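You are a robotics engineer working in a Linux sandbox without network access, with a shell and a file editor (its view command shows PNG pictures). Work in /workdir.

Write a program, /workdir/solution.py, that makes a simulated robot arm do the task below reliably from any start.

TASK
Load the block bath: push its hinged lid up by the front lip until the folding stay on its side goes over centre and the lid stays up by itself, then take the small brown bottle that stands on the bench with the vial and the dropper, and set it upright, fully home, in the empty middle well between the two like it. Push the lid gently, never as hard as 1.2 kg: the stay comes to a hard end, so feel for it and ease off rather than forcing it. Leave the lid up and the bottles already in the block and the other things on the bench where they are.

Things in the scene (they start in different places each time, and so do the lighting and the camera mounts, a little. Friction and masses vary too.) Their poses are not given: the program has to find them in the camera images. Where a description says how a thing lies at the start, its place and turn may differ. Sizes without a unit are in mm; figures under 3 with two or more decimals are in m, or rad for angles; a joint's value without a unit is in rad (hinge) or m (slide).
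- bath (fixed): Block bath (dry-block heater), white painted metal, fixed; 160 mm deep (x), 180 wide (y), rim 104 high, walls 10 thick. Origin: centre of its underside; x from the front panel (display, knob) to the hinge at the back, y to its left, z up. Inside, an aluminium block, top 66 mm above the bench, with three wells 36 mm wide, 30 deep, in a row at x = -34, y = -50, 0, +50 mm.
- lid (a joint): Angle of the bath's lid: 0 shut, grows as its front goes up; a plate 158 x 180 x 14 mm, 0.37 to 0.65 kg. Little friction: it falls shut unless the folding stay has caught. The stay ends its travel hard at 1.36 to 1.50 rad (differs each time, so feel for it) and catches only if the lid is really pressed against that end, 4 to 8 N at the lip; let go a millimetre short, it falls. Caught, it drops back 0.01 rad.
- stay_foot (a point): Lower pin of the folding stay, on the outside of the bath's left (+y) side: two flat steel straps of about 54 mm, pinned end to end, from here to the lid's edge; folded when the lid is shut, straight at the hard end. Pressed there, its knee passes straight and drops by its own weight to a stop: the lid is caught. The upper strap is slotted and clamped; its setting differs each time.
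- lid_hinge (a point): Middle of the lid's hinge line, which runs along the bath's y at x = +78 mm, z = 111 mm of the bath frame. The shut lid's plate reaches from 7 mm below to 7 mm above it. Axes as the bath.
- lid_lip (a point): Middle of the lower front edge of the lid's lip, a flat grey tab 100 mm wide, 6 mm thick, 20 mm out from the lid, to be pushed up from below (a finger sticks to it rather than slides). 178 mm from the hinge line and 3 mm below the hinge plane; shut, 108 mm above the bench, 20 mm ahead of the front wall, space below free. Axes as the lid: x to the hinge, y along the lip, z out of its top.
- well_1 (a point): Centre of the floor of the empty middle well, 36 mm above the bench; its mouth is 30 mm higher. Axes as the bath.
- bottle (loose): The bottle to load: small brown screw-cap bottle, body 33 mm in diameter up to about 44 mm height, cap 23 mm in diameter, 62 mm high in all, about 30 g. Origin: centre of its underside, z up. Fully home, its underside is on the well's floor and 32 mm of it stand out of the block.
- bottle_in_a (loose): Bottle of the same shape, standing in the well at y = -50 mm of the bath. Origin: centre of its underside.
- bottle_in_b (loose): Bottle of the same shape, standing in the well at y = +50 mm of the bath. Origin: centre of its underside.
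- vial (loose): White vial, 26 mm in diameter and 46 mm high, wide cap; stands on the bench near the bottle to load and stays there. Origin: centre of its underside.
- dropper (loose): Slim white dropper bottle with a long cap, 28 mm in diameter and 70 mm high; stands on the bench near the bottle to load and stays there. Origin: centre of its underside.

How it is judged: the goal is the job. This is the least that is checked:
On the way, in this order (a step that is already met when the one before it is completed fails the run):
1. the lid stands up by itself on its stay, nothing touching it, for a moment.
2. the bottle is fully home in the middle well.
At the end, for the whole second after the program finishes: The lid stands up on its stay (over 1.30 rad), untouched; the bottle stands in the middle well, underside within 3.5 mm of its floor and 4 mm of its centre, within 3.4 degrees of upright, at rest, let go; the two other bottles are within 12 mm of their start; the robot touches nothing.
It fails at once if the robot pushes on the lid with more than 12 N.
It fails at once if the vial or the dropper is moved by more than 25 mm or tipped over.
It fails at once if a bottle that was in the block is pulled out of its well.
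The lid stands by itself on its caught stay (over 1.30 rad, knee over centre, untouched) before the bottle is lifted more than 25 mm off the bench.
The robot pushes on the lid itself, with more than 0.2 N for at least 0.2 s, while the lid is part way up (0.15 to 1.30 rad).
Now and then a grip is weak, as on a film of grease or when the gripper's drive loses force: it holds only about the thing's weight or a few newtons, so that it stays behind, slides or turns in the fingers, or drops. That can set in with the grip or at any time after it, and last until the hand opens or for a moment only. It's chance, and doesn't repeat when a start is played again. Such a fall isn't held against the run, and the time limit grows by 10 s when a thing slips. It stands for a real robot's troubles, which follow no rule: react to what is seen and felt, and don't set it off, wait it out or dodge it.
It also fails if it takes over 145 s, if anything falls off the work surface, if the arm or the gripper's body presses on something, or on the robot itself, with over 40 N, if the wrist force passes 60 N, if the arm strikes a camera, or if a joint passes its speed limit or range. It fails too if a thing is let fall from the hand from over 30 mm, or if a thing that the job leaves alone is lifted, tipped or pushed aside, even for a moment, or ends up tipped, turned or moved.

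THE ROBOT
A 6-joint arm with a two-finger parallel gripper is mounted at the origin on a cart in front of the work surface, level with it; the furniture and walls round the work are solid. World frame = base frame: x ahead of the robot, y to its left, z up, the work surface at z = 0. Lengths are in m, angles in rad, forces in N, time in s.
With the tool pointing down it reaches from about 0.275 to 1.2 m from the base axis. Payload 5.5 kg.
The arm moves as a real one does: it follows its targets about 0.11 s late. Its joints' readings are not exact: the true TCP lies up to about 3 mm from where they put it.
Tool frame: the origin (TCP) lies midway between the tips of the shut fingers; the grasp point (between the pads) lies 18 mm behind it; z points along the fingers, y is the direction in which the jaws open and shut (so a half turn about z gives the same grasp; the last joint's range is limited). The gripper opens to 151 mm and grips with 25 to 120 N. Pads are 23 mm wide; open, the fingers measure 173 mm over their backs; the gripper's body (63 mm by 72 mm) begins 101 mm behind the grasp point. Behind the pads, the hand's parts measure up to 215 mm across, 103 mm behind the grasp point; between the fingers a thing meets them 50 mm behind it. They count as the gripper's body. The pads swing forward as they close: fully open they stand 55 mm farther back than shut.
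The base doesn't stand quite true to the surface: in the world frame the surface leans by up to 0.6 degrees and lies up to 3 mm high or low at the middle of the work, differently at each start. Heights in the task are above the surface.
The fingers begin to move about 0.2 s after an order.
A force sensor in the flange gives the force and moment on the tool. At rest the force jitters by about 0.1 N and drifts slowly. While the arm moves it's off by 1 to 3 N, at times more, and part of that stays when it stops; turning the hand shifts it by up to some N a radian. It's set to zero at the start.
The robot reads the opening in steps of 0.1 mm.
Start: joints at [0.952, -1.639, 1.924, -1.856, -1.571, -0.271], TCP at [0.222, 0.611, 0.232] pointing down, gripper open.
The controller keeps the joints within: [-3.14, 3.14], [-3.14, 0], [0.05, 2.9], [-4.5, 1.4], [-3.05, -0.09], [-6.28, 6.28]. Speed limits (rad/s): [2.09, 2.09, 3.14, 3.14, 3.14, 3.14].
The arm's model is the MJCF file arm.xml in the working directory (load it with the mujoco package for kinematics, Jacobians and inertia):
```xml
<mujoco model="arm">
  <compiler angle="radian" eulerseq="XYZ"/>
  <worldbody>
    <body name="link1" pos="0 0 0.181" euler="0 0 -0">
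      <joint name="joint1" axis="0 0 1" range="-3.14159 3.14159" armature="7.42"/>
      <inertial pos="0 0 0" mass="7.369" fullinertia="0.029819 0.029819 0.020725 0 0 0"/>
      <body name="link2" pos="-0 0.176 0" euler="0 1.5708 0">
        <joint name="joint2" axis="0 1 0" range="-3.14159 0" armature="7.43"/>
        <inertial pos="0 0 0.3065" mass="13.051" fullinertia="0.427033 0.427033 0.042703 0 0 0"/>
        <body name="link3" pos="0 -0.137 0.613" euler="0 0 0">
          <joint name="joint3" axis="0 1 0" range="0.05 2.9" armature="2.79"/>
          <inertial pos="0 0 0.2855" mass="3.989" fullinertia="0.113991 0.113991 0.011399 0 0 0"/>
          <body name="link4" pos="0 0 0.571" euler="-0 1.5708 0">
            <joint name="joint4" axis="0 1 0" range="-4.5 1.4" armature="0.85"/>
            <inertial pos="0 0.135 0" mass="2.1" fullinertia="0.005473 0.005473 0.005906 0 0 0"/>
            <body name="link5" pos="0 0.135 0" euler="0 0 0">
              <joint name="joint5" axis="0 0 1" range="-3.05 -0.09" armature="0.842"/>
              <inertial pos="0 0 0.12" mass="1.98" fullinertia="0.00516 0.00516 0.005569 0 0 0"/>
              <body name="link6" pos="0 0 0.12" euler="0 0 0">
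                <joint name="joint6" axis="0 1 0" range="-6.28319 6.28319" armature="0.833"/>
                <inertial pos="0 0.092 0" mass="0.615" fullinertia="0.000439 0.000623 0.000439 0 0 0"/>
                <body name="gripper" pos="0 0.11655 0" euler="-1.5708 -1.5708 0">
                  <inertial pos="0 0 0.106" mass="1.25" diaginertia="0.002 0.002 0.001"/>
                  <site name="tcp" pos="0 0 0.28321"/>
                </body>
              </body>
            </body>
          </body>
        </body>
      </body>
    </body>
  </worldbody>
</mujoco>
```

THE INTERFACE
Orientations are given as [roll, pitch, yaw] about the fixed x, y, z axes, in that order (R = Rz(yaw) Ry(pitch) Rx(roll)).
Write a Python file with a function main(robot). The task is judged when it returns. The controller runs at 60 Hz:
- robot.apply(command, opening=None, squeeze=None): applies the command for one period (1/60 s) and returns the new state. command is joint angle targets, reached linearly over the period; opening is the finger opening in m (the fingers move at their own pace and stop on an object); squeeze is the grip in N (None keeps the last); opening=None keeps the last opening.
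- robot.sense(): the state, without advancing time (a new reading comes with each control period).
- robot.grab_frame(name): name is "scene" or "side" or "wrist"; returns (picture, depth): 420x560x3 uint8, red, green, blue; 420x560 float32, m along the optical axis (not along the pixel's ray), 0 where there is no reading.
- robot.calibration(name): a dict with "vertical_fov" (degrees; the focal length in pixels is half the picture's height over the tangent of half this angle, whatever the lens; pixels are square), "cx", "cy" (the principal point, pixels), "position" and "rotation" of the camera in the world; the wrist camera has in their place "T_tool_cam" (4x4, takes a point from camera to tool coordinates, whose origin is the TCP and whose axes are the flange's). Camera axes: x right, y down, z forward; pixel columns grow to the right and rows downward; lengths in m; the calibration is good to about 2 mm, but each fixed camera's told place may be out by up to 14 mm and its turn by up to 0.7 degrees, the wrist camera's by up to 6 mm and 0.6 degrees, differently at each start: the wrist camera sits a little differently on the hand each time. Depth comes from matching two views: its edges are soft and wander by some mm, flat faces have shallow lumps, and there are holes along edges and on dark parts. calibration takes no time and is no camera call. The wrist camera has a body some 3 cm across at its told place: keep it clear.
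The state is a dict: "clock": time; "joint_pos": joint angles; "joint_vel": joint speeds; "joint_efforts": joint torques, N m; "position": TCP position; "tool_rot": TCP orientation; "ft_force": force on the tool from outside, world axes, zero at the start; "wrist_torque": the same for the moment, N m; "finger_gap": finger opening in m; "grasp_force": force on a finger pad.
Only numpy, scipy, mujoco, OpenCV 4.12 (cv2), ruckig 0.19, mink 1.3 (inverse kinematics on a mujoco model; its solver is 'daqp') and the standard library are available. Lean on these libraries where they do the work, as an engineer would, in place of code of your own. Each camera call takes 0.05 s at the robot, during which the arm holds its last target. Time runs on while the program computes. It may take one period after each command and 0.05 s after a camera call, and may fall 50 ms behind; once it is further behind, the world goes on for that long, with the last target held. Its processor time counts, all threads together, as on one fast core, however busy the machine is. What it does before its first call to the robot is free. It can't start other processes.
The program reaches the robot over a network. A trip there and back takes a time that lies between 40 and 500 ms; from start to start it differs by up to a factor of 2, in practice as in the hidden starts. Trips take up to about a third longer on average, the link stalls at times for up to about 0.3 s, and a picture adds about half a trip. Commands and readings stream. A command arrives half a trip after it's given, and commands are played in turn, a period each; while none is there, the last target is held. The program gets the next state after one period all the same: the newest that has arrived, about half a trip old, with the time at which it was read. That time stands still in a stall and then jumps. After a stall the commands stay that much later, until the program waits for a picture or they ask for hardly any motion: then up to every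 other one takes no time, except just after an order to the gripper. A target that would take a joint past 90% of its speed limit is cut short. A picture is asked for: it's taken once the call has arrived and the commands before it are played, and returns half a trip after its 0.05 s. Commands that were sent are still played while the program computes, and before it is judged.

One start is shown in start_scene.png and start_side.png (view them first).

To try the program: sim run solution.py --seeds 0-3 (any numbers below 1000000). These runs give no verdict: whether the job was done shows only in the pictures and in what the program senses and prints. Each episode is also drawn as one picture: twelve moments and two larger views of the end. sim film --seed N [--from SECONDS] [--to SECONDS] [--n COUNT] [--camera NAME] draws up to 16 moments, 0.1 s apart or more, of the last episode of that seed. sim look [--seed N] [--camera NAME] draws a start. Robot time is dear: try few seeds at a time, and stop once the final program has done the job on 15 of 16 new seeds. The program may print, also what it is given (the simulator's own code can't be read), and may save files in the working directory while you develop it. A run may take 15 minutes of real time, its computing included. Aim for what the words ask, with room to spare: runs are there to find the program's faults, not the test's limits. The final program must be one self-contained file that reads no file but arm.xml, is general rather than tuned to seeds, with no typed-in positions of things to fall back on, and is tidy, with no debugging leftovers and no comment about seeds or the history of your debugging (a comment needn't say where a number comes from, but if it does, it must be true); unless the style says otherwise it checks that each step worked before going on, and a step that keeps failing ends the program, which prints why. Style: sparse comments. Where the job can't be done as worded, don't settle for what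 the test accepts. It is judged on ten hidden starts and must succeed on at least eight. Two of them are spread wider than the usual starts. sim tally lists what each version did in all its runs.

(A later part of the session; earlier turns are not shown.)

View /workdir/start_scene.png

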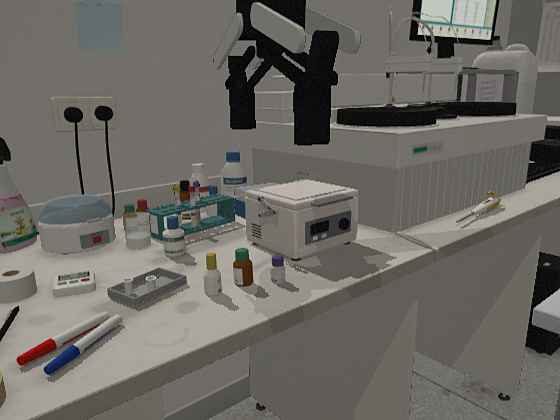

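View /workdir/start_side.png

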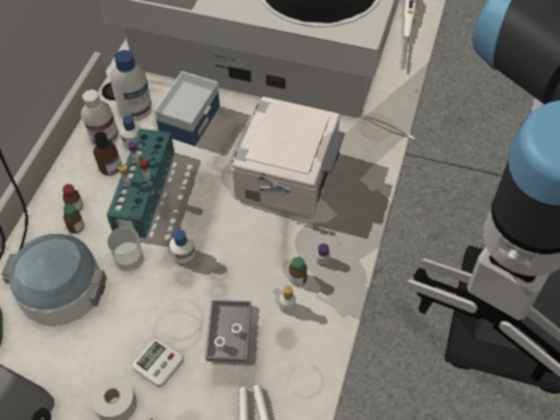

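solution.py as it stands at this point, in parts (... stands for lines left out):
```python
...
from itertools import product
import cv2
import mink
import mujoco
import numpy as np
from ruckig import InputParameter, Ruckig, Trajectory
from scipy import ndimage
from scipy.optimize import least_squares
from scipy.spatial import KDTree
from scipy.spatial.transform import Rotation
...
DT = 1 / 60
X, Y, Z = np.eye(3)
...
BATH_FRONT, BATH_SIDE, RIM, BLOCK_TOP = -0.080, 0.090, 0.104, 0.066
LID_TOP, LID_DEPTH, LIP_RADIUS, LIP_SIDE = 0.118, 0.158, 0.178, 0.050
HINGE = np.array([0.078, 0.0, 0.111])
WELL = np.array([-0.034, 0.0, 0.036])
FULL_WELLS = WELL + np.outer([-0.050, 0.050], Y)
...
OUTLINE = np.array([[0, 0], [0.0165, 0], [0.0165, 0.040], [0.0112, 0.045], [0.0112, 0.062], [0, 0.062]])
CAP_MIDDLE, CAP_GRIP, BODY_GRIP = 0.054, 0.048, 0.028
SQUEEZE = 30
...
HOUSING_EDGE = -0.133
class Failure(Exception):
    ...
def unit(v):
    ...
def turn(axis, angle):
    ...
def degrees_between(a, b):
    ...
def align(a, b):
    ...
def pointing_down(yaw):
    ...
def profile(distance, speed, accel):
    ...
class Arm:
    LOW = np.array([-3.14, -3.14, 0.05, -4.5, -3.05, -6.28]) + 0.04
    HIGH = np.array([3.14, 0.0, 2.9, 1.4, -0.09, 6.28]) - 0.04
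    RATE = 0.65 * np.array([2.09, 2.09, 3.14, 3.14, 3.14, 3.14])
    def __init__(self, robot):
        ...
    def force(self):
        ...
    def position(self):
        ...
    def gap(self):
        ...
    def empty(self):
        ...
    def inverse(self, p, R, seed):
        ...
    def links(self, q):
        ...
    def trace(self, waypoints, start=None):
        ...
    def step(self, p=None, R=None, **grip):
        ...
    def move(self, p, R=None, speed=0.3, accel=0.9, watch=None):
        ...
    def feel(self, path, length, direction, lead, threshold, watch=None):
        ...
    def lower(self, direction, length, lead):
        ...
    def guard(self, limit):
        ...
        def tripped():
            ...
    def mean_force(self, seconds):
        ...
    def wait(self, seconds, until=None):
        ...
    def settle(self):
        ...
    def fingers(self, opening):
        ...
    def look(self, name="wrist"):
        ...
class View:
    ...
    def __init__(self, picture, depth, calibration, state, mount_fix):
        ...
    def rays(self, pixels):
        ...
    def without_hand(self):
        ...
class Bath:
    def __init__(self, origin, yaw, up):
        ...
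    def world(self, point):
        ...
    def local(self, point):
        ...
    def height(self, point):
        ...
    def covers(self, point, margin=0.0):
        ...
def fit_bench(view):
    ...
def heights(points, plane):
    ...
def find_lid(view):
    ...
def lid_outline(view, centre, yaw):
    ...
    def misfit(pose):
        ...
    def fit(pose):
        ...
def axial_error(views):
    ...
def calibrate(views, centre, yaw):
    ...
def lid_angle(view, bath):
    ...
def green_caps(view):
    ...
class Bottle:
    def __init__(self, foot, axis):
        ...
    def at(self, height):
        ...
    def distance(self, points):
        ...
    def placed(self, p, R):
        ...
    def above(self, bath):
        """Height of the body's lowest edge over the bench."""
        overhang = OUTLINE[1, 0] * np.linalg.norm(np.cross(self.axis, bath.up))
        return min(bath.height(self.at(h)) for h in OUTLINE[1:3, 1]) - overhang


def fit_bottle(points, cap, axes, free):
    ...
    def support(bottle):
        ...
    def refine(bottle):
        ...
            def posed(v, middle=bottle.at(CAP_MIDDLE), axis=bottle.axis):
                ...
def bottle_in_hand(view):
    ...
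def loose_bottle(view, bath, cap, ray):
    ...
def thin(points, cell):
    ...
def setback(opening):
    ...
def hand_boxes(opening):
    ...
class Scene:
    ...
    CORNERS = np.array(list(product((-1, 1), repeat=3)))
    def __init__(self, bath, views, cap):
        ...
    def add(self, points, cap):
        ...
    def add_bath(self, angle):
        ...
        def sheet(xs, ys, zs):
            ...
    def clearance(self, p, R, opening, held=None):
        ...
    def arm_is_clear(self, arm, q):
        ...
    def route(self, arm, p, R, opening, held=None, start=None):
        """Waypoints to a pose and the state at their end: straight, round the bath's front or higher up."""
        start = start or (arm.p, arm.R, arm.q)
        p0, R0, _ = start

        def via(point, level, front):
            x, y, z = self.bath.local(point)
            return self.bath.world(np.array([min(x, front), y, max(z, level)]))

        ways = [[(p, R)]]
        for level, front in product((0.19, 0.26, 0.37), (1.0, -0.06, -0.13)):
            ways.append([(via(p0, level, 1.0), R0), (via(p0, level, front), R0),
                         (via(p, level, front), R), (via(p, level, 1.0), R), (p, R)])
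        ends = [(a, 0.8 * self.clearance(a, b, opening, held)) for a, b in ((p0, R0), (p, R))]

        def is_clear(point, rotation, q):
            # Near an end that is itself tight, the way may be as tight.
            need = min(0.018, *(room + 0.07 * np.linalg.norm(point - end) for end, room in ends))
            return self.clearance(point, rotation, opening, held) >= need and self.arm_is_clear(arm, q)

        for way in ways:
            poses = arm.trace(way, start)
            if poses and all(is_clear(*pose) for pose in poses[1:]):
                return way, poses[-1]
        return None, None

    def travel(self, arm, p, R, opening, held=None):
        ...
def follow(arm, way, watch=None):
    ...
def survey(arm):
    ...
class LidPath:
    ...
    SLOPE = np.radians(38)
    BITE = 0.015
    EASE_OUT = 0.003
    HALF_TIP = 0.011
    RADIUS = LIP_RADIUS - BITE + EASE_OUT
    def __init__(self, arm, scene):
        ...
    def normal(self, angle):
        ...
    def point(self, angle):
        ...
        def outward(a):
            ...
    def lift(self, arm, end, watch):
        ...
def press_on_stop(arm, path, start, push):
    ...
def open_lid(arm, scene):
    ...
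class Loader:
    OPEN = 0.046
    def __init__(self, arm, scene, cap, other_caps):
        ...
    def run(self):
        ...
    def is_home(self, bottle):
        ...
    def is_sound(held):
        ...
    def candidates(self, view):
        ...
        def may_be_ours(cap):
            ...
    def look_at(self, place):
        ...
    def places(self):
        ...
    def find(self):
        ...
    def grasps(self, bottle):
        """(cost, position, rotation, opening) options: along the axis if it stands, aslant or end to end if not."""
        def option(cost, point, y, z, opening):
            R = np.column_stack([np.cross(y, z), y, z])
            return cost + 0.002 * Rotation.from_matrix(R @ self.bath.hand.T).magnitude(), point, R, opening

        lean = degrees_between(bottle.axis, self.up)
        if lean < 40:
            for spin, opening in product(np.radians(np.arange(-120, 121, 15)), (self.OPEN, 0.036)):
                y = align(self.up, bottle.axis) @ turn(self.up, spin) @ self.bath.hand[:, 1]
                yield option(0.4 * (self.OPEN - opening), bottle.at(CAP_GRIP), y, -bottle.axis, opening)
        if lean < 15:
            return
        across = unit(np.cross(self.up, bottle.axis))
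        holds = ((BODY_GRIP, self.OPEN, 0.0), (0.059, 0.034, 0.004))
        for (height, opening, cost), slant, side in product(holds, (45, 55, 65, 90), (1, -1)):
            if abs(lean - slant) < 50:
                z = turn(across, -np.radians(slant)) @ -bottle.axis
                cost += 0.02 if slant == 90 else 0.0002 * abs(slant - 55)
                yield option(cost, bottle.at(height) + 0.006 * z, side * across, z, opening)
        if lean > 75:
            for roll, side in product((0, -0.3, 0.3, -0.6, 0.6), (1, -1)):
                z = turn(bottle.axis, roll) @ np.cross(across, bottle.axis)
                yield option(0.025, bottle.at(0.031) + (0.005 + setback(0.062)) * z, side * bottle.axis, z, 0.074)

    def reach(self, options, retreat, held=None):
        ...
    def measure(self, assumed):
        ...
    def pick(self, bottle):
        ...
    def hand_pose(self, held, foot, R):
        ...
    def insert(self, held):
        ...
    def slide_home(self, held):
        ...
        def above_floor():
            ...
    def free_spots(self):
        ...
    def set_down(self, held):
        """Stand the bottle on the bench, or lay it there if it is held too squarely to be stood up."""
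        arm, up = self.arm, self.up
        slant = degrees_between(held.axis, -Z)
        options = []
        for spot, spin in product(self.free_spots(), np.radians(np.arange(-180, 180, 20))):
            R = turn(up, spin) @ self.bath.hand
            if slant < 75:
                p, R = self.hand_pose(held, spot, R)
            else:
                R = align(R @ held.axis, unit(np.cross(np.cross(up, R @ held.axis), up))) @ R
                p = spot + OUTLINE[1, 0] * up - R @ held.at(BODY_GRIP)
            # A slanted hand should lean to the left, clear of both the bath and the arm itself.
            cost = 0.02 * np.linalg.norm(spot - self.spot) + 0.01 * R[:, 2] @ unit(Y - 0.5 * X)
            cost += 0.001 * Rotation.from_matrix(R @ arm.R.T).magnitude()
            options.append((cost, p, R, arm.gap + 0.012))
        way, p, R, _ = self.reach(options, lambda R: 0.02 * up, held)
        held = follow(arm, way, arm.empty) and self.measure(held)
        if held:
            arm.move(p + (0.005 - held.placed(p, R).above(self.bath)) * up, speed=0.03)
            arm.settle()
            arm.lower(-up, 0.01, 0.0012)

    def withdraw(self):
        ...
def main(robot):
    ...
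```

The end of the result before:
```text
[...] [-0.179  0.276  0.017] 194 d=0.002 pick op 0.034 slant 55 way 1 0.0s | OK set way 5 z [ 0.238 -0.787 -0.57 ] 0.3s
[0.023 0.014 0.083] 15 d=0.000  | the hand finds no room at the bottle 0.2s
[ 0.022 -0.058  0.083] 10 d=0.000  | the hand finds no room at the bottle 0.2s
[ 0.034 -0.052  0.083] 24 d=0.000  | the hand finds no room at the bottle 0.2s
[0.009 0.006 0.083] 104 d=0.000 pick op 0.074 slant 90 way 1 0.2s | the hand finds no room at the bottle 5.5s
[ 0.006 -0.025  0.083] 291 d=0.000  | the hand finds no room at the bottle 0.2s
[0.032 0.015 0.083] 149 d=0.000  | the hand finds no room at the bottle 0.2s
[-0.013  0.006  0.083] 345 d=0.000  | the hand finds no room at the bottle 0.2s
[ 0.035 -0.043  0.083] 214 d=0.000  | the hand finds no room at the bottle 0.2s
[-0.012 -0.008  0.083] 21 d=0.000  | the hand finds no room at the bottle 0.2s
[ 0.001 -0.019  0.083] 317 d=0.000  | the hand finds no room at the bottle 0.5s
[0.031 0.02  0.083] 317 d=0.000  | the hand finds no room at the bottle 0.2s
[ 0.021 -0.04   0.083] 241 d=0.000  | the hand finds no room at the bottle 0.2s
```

```bash
cd /workdir; cat > ed.py <<'E'
s=open('/workdir/solution.py').read()
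def rep(a,b):
    global s
    assert s.count(a)==1,(s.count(a),a); s=s.replace(a,b)
def between(a,b,new):
    global s
    i=s.index(a);j=s.index(b,i);s=s[:i]+new+s[j:]
def save(): open('/workdir/solution.py','w').write(s)
E
python - <<'E'
from ed import *
between("        holds = ((BODY_GRIP","        if lean > 75:",'''        holds = ((BODY_GRIP, self.OPEN, 0.0), (BODY_GRIP, 0.04, 0.004), (0.059, 0.034, 0.004))
        slants = {45: 0.002, 55: 0.0, 65: 0.002, 90: 0.02, 105: 0.02, 120: 0.02}
        for (height, opening, cost), slant, side, roll in product(holds, slants, (1, -1), (0, -0.25, 0.25)):
            y = turn(bottle.axis, roll) @ across
            z = turn(y, -np.radians(slant)) @ -bottle.axis
            camera_under = slant < 75 and np.cross(side * y, z) @ bottle.axis < 0
            if abs(lean - slant) < 50 and not (camera_under and slant > 60):
                cost += slants[slant] + 0.004 * camera_under + 0.04 * abs(roll)
                yield option(cost, bottle.at(height) + (0.006 - 0.012 * abs(roll)) * z, side * y, z, opening)
''')
between("        ways = [[(p, R)]]","        ends = [",'''        ways = [[(p, R)]]
        for level, front in product((0.19, 0.26, 0.37), (1.0, -0.06, -0.13)):
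            for back in (0.0, 0.07):
                a, b = p0 - back * R0[:, 2], p - back * R[:, 2]
                ways.append([(a, R0), (via(a, level, 1.0), R0), (via(a, level, front), R0),
                             (via(b, level, front), R), (via(b, level, 1.0), R), (b, R), (p, R)])
''')
between("        slant = degrees_between(held.axis, -Z)\n        options","        way, p, R, _ =",'''        postures = [True, False] if degrees_between(held.axis, -Z) > 30 else [True]
        options = []
        for spot, spin, upright in product(self.free_spots(), np.radians(np.arange(-180, 180, 20)), postures):
            R = turn(up, spin) @ self.bath.hand
            if upright:
                p, R = self.hand_pose(held, spot, R)
            else:
                R = align(R @ held.axis, unit(np.cross(np.cross(up, R @ held.axis), up))) @ R
                p = spot + OUTLINE[1, 0] * up - R @ held.at(BODY_GRIP)
            # A slanted hand should lean to the left, clear of both the bath and the arm itself.
            cost = 0.02 * np.linalg.norm(spot - self.spot) + 0.01 * R[:, 2] @ unit(Y - 0.5 * X)
            cost += 0.001 * Rotation.from_matrix(R @ arm.R.T).magnitude() + (0 if upright else 0.05)
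            if R[2, 2] < -0.3:
                options.append((cost, p, R, arm.gap + 0.012))
''')
rep("or lay it there if it is held too squarely to be stood up.","or lay it there if it cannot be stood up as it is held.")
rep("for h in OUTLINE[1:3, 1]) - overhang","for h in OUTLINE[1:3, 1]) - overhang")
rep("[:25]:","[:40]:")
save()
E
python t14.py 0.6595
```

```text
[-0.207 -0.036  0.017] 229 d=1.000 pick op 0.046 slant 65 way 1 0.5s | OK set way 7 z [ 0.759 -0.496 -0.422] 0.6s
[-0.133  0.14   0.017] 218 d=1.000 pick op 0.046 slant 55 way 1 0.4s | OK set way 7 z [ 0.686 -0.449 -0.573] 0.6s
[-0.119 -0.049  0.017] 336 d=0.002 pick op 0.046 slant 120 way 1 0.9s | OK set way 7 z [ 0.144 -0.483 -0.864] 0.3s
[-0.245  0.205  0.017] 309 d=0.029 pick op 0.034 slant 55 way 1 0.3s | OK set way 7 z [ 0.238 -0.787 -0.57 ] 0.6s
[-0.112  0.14   0.017] 63 d=0.034 pick op 0.046 slant 55 way 1 0.5s | OK set way 7 z [ 0.686 -0.449 -0.573] 0.6s
[-0.182 -0.04   0.017] 108 d=1.000 pick op 0.046 slant 55 way 1 0.6s | OK set way 7 z [ 0.686 -0.449 -0.573] 0.6s
[-0.143  0.177  0.017] 45 d=0.025 pick op 0.034 slant 55 way 1 0.4s | OK set way 7 z [ 0.492 -0.657 -0.571] 0.6s
[-0.189  0.299  0.017] 221 d=-0.001 pick op 0.046 slant 65 way 1 0.2s | OK set way 7 z [ 0.759 -0.496 -0.422] 0.6s
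[-0.14   0.178  0.017] 353 d=0.009 pick op 0.046 slant 65 way 7 0.5s | OK set way 7 z [ 0.759 -0.496 -0.422] 0.6s
[-0.188 -0.003  0.017] 248 d=1.000 pick op 0.046 slant 55 way 1 0.5s | OK set way 7 z [ 0.686 -0.449 -0.573] 0.6s
[-0.166  0.059  0.017] 260 d=1.000 pick op 0.046 slant 55 way 1 0.6s | OK set way 7 z [ 0.686 -0.449 -0.573] 0.6s
[-0.159  0.063  0.017] 129 d=1.000 pick op 0.046 slant 65 way 1 0.5s | OK set way 7 z [ 0.759 -0.496 -0.422] 0.6s
[-0.196  0.087  0.017] 214 d=0.003 pick op 0.046 slant 90 way 1 0.4s | OK set way 7 z [-0.003 -0.006 -1.   ] 0.3s
[-0.214  0.168  0.017] 320 d=0.026 pick op 0.034 slant 65 way 1 0.4s | OK set way 7 z [ 0.544 -0.726 -0.42 ] 0.6s
[-0.117  0.225  0.017] 30 d=0.024 pick op 0.046 slant 55 way 1 0.4s | OK set way 7 z [ 0.686 -0.449 -0.573] 0.6s
[-0.11  -0.03   0.017] 86 d=0.004 pick op 0.074 slant 90 way 1 0.8s | OK set way 1 z [-0.003 -0.006 -1.   ] 0.3s
[-0.213 -0.032  0.017] 287 d=1.000 pick op 0.046 slant 55 way 1 0.5s | OK set way 7 z [ 0.686 -0.449 -0.573] 0.6s
[-0.218 -0.018  0.017] 146 d=1.000 pick op 0.046 slant 55 way 1 0.4s | OK set way 7 z [ 0.686 -0.449 -0.573] 0.6s
[-0.097  0.125  0.017] 158 d=0.009 pick op 0.046 slant 55 way 1 0.5s | OK set way 7 z [ 0.686 -0.449 -0.573] 0.7s
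[-0.132  0.199  0.017] 149 d=0.006 pick op 0.046 slant 65 way 1 0.3s | OK set way 7 z [ 0.759 -0.496 -0.422] 0.6s
[-0.232  0.205  0.017] 335 d=0.006 pick op 0.046 slant 65 way 1 0.3s | OK set way 7 z [ 0.759 -0.496 -0.422] 0.6s
[-0.094  0.261  0.017] 54 d=0.016 pick op 0.046 slant 55 way 1 0.4s | OK set way 7 z [ 0.686 -0.449 -0.573] 0.6s
[-0.173  0.031  0.017] 296 d=1.000 pick op 0.046 slant 90 way 1 0.7s | OK set way 7 z [-0.003 -0.006 -1.   ] 0.3s
[-0.179  0.276  0.017] 194 d=0.002 pick op 0.034 slant 55 way 1 0.2s | OK set way 7 z [ 0.238 -0.787 -0.57 ] 0.6s
[0.023 0.014 0.083] 15 d=0.000 pick op 0.046 slant 120 way 1 0.8s | OK set way 7 z [ 0.144 -0.483 -0.864] 0.4s
[ 0.022 -0.058  0.083] 10 d=0.000  | the hand finds no room at the bottle 0.9s
[ 0.034 -0.052  0.083] 24 d=0.000  | the hand finds no room at the bottle 0.9s
[0.009 0.006 0.083] 104 d=0.000 pick op 0.046 slant 65 way 1 0.9s | OK set way 7 z [ 0.759 -0.496 -0.422] 0.6s
[ 0.006 -0.025  0.083] 291 d=0.000 pick op 0.04 slant 120 way 1 0.9s | the hand finds no room at the bottle 14.7s
[0.032 0.015 0.083] 149 d=0.000 pick op 0.046 slant 65 way 1 0.9s | OK set way 7 z [ 0.759 -0.496 -0.422] 0.7s
[-0.013  0.006  0.083] 345 d=0.000 pick op 0.034 slant 105 way 1 1.0s | OK set way 7 z [ 0.073 -0.253 -0.965] 0.4s
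[ 0.035 -0.043  0.083] 214 d=0.000 pick op 0.04 slant 65 way 1 1.0s | OK set way 7 z [ 0.544 -0.726 -0.42 ] 0.7s
[-0.012 -0.008  0.083] 21 d=0.000 pick op 0.046 slant 105 way 1 0.9s | OK set way 7 z [ 0.254  0.026 -0.967] 0.4s
[ 0.001 -0.019  0.083] 317 d=0.000 pick op 0.034 slant 120 way 1 1.0s | OK set way 7 z [ 0.299 -0.404 -0.865] 0.4s
[0.031 0.02  0.083] 317 d=0.000 pick op 0.04 slant 120 way 1 1.0s | OK set way 7 z [ 0.417 -0.277 -0.866] 0.4s
[ 0.021 -0.04   0.083] 241 d=0.000  | the hand finds no room at the bottle 0.9s
```

```bash
cd /workdir; mk(){ cat solution.py harness.py drop.py > $1; echo "WHEN=lambda x,y,z,b: $2" >> $1; }
mk pa.py "z>.17 and np.hypot(x+.034,y)<.3"; mk pb.py "z>.17 and np.hypot(x+.034,y)<.13"; mk pc.py "z>.17 and np.hypot(x+.034,y)<(.075 if b.origin[0]>.62 else .04)"
sim run pa.py --seeds 4; sim run pb.py --seeds 5; sim run pc.py --seeds 1-2
```

```text
seed 4: ran (115.13 s, 2.48 s of it while the program computed)
  peaks (forces smoothed over 0.04 s; joint_speed as a share of its limit): {'wrist_N': 15.3, 'joint_speed': 0.65}
  printed:
    bath [0.6597 0.1973 0.0029] -0.224
    The lid stands on its stay at about 1.43 rad.
      find 38.3417 (array([-216.9,  165.9,    0. ]), array([ 0., -0.,  1.]))
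      reach 38.3417 (1, array([-0.  , -0.01, -1.  ]))
      measure 44.475 (array([-0.4,  0. , 48.3]), array([ 0.019,  0.   , -1.   ]))
      DROP at [-0.217  0.166  0.171] 45.8167
      measure 47.0 None
    The bottle slipped out of the hand.
      find 53.4583 (array([-213.6,  189.2,   17.4]), array([0.02, 1.  , 0.  ]))
      reach 53.4583 (1, array([-0.14, -0.56, -0.82]))
      measure 60.4167 (array([-48.3,   0. ,  27.3]), array([ 0.827,  0.   , -0.561]))
    Setting the bottle down to take it afresh.
      reach 60.4167 (7, array([ 0.5 , -0.66, -0.56]))
      measure 66.2167 (array([-48.7,   0. ,  27.3]), array([ 0.83 ,  0.   , -0.558]))
      lower 70.625 (array([-1.9, -0.8,  6.3]), array([-0.2135,  0.163 ,  0.0559]))
      find 74.5917 (array([-216.3,  166.4,    0. ]), array([ 0., -0.,  1.]))
      reach 74.5917 (1, array([-0.  , -0.01, -1.  ]))
      measure 80.6333 (array([ 0.6,  0. , 48.2]), array([-0.007,  0.   , -1.   ]))
      measure 82.2 None
    The bottle slipped out of the hand.
      find 84.7167 (array([-216.4,  167.7,   -0. ]), array([ 0., -0.,  1.]))
      reach 84.7167 (1, array([-0.  , -0.01, -1.  ]))
      measure 90.7333 (array([ 0.7,  0. , 48.3]), array([-0.,  0., -1.]))
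      measure 94.7417 (array([ 0.5,  0. , 48.3]), array([-0.001,  0.   , -1.   ]))
      lower 100.7417 False
      lower 106.55 False
      lower 110.275 (array([-0.6, -0.6,  3.2]), array([-0.0335, -0.    ,  0.0824]))
      find 112.8833 (array([-33.7,   0.3,  36. ]), array([ 0., -0.,  1.]))
    The bottle is home in the middle well.
    end 112.8833 file r_0.6597
seed 4 drawn, picture: /workdir/pics/film_23_4.png
1 run
seed 5: ran (143.81 s, 7.54 s of it while the program computed)
  peaks (forces smoothed over 0.04 s; joint_speed as a share of its limit): {'wrist_N': 23.87, 'joint_speed': 0.65}
  printed:
    bath [ 0.6509  0.2155 -0.0042] -0.152
    The lid stands on its stay at about 1.49 rad.
      find 41.925 (array([-179.9,  204. ,   -0. ]), array([0., 0., 1.]))
      reach 41.925 (1, array([ 0.,  0., -1.]))
      measure 48.1917 (array([-1. ,  0. , 46.3]), array([ 0.042,  0.   , -0.999]))
      DROP at [-0.109  0.106  0.172] 50.325
      measure 51.475 None
    The bottle slipped out of the hand.
      find 57.9833 (array([-194.8,  -12.5,   17.5]), array([ 1.  ,  0.06, -0.01]))
      reach 57.9833 (1, array([-0.01,  0.01, -1.  ]))
      measure 65.025 (array([28.8,  0. , -5.8]), array([-1.   ,  0.   , -0.002]))
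    Setting the bottle down to take it afresh.
      reach 65.025 (7, array([ 0.,  0., -1.]))
      measure 70.3583 (array([29.2,  0. , -5.8]), array([-1.   ,  0.   , -0.002]))
      lower 74.5417 (array([-1.6, -0.6,  4. ]), array([-0.1791,  0.204 ,  0.0115]))
      find 79.4083 (array([-207.1,  203.4,   18.5]), array([ 1.  ,  0.01, -0.01]))
      reach 79.4083 (1, array([-0.43,  0.07, -0.9 ]))
      measure 87.75 (array([-26.7,   0. ,   6.6]), array([ 0.908,  0.   , -0.418]))
    Setting the bottle down to take it afresh.
      reach 87.75 (7, array([ 0.33, -0.84, -0.42]))
      measure 94.35 (array([-26.9,   0. ,   6.7]), array([ 0.907,  0.   , -0.42 ]))
      lower 97.6167 (array([-0.4,  0.5,  2.8]), array([-0.1774,  0.1995,  0.0299]))
      find 101.4333 (array([-179.1,  205.4,    0. ]), array([0., 0., 1.]))
      reach 101.4333 (1, array([ 0.,  0., -1.]))
      measure 107.75 (array([-0.3,  0. , 61. ]), array([ 0.036,  0.   , -0.999]))
    Setting the bottle down to take it afresh.
      reach 107.75 (1, array([-0.03,  0.01, -1.  ]))
      measure 109.8333 None
      find 113.025 (array([-179. ,  205.6,   -0. ]), array([0., 0., 1.]))
      reach 113.025 (1, array([ 0.,  0., -1.]))
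      measure 119.175 (array([ 0.9,  0. , 46.5]), array([ 0.007,  0.   , -1.   ]))
      measure 123.2083 (array([ 1.1,  0. , 46.5]), array([ 0.009,  0.   , -1.   ]))
      lower 129.6333 False
      lower 135.9083 False
      lower 138.55 (array([-0.8,  0.2,  3.3]), array([-0.0325,  0.    ,  0.0823]))
      find 141.0167 (array([-32.9,   0.7,  36. ]), array([0., 0., 1.]))
    The bottle is home in the middle well.
    end 141.0167 file r_0.6509
seed 5 drawn, picture: /workdir/pics/film_24_5.png
1 run
seed 1: stopped at 155.01 s: out of time (155.01 s, 10.33 s of it while the program computed)
  peaks (forces smoothed over 0.04 s; joint_speed as a share of its limit): {'wrist_N': 28.49, 'joint_speed': 0.65}
  printed:
    bath [ 0.6343  0.2259 -0.0024] 0.119
    The lid stands on its stay at about 1.45 rad.
      find 47.0083 (array([-138.1,  114.5,    0. ]), array([-0., -0.,  1.]))
      reach 47.0083 (1, array([-0.01, -0.  , -1.  ]))
      measure 54.25 (array([ 0.4,  0. , 47.1]), array([ 0.023,  0.   , -1.   ]))
      DROP at [-0.083  0.055  0.173] 56.6
      measure 57.8083 None
    The bottle slipped out of the hand.
      find 62.6583 (array([-20.4,   9.1,  83.5]), array([ 0.97, -0.24, -0.01]))
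      reach 62.6583 (1, array([ 0.24, -0.03, -0.97]))
      measure 71.075 (array([ 26.3,   0. , -13.1]), array([-0.967,  0.   ,  0.254]))
    Setting the bottle down to take it afresh.
      reach 71.075 (7, array([ 0.15, -0.21, -0.97]))
      measure 77.025 (array([ 26.4,   0. , -12.8]), array([-0.969,  0.   ,  0.246]))
      lower 82.075 (array([-1.4, -0.6,  3.5]), array([-0.1377,  0.1138,  0.0114]))
      find 87.7667 (array([-151.8,  139.3,   17.7]), array([ 0.51, -0.86, -0.01]))
      reach 87.7667 (1, array([-0.01, -0.  , -1.  ]))
      measure 95.8583 (array([29. ,  0. , -3.7]), array([-1.,  0.,  0.]))
    Setting the bottle down to take it afresh.
      reach 95.8583 (1, array([-0., -0., -1.]))
      measure 98.5 (array([29. ,  0. , -3.5]), array([-1.   ,  0.   , -0.004]))
      lower 103.875 (array([-1.3, -1.2,  4.2]), array([-0.1376,  0.1136,  0.0129]))
      find 109.4333 (array([-151.3,  138.5,   18.2]), array([ 0.52, -0.86, -0.01]))
      reach 109.4333 (1, array([-0.01,  0.01, -1.  ]))
      measure 117.5833 (array([28.3,  0. , -5.6]), array([-1.   ,  0.   , -0.002]))
    Setting the bottle down to take it afresh.
      reach 117.5833 (1, array([-0.01, -0.  , -1.  ]))
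      measure 120.075 (array([28.5,  0. , -5.4]), array([-1.   ,  0.   , -0.008]))
      lower 125.8667 (array([-0.8, -0.9,  2.7]), array([-0.138 ,  0.1142,  0.0106]))
      find 131.35 (array([-152. ,  138.1,   18.2]), array([ 0.51, -0.86, -0.02]))
      reach 131.35 (1, array([-0.02,  0.01, -1.  ]))
      measure 139.3583 (array([28.5,  0. , -5.2]), array([-1.   ,  0.   , -0.011]))
    Setting the bottle down to take it afresh.
      reach 139.3583 (1, array([-0.01,  0.  , -1.  ]))
      measure 141.775 (array([28.6,  0. , -5. ]), array([-1.   ,  0.   , -0.014]))
      lower 147.2583 (array([-1.2, -0.7,  4.2]), array([-0.1379,  0.1141,  0.0111]))
      find 152.6667 (array([-150.8,  138.5,   18.3]), array([ 0.5 , -0.87, -0.02]))
      reach 152.6667 (1, array([-0.02,  0.01, -1.  ]))
    end 154.6833 file r_0.6343
seed 2: ran (111.37 s, 4.33 s of it while the program computed)
  peaks (forces smoothed over 0.04 s; joint_speed as a share of its limit): {'wrist_N': 12.34, 'joint_speed': 0.65}
  printed:
    bath [ 0.6178  0.1822 -0.0024] -0.226
    The lid stands on its stay at about 1.49 rad.
      find 43.9667 (array([-201.6,  268.5,    0. ]), array([-0., -0.,  1.]))
      reach 43.9667 (1, array([ 0.,  0., -1.]))
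      measure 50.15 (array([ 2.1,  0. , 47. ]), array([-0.027,  0.   , -1.   ]))
      DROP at [-0.053  0.032  0.173] 52.8
      measure 53.8417 None
    The bottle slipped out of the hand.
      find 57.725 (array([-32.3,  -6. ,  54.6]), array([0.02, 0.43, 0.9 ]))
      reach 57.725 (7, array([ 0.13,  0.48, -0.87]))
      measure 66.8167 (array([-47.1,   0. ,  30.2]), array([ 0.811,  0.   , -0.585]))
    Setting the bottle down to take it afresh.
      reach 66.8167 (7, array([ 0.49, -0.65, -0.58]))
      measure 72.7333 (array([-47.1,   0. ,  30.2]), array([ 0.813,  0.   , -0.582]))
      lower 76.225 (array([-0.8, -0.7,  3. ]), array([-0.1992,  0.2666,  0.0578]))
      find 80.1083 (array([-200.2,  269. ,    0. ]), array([-0., -0.,  1.]))
      reach 80.1083 (1, array([ 0.,  0., -1.]))
      measure 86.1583 (array([-0.1,  0. , 47. ]), array([ 0.023,  0.   , -1.   ]))
      measure 90.475 (array([-0.1,  0. , 47. ]), array([ 0.021,  0.   , -1.   ]))
      lower 96.625 False
      lower 102.6833 False
      lower 105.85 (array([-0.3, -0.2,  3.2]), array([-0.0331, -0.    ,  0.0818]))
      find 108.3083 (array([-34.3,  -0.1,  36. ]), array([-0., -0.,  1.]))
    The bottle is home in the middle well.
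    end 108.3083 file r_0.6178
seed 1 drawn, picture: /workdir/pics/film_26_1.png
seed 2 drawn, picture: /workdir/pics/film_26_2.png
2 run
```

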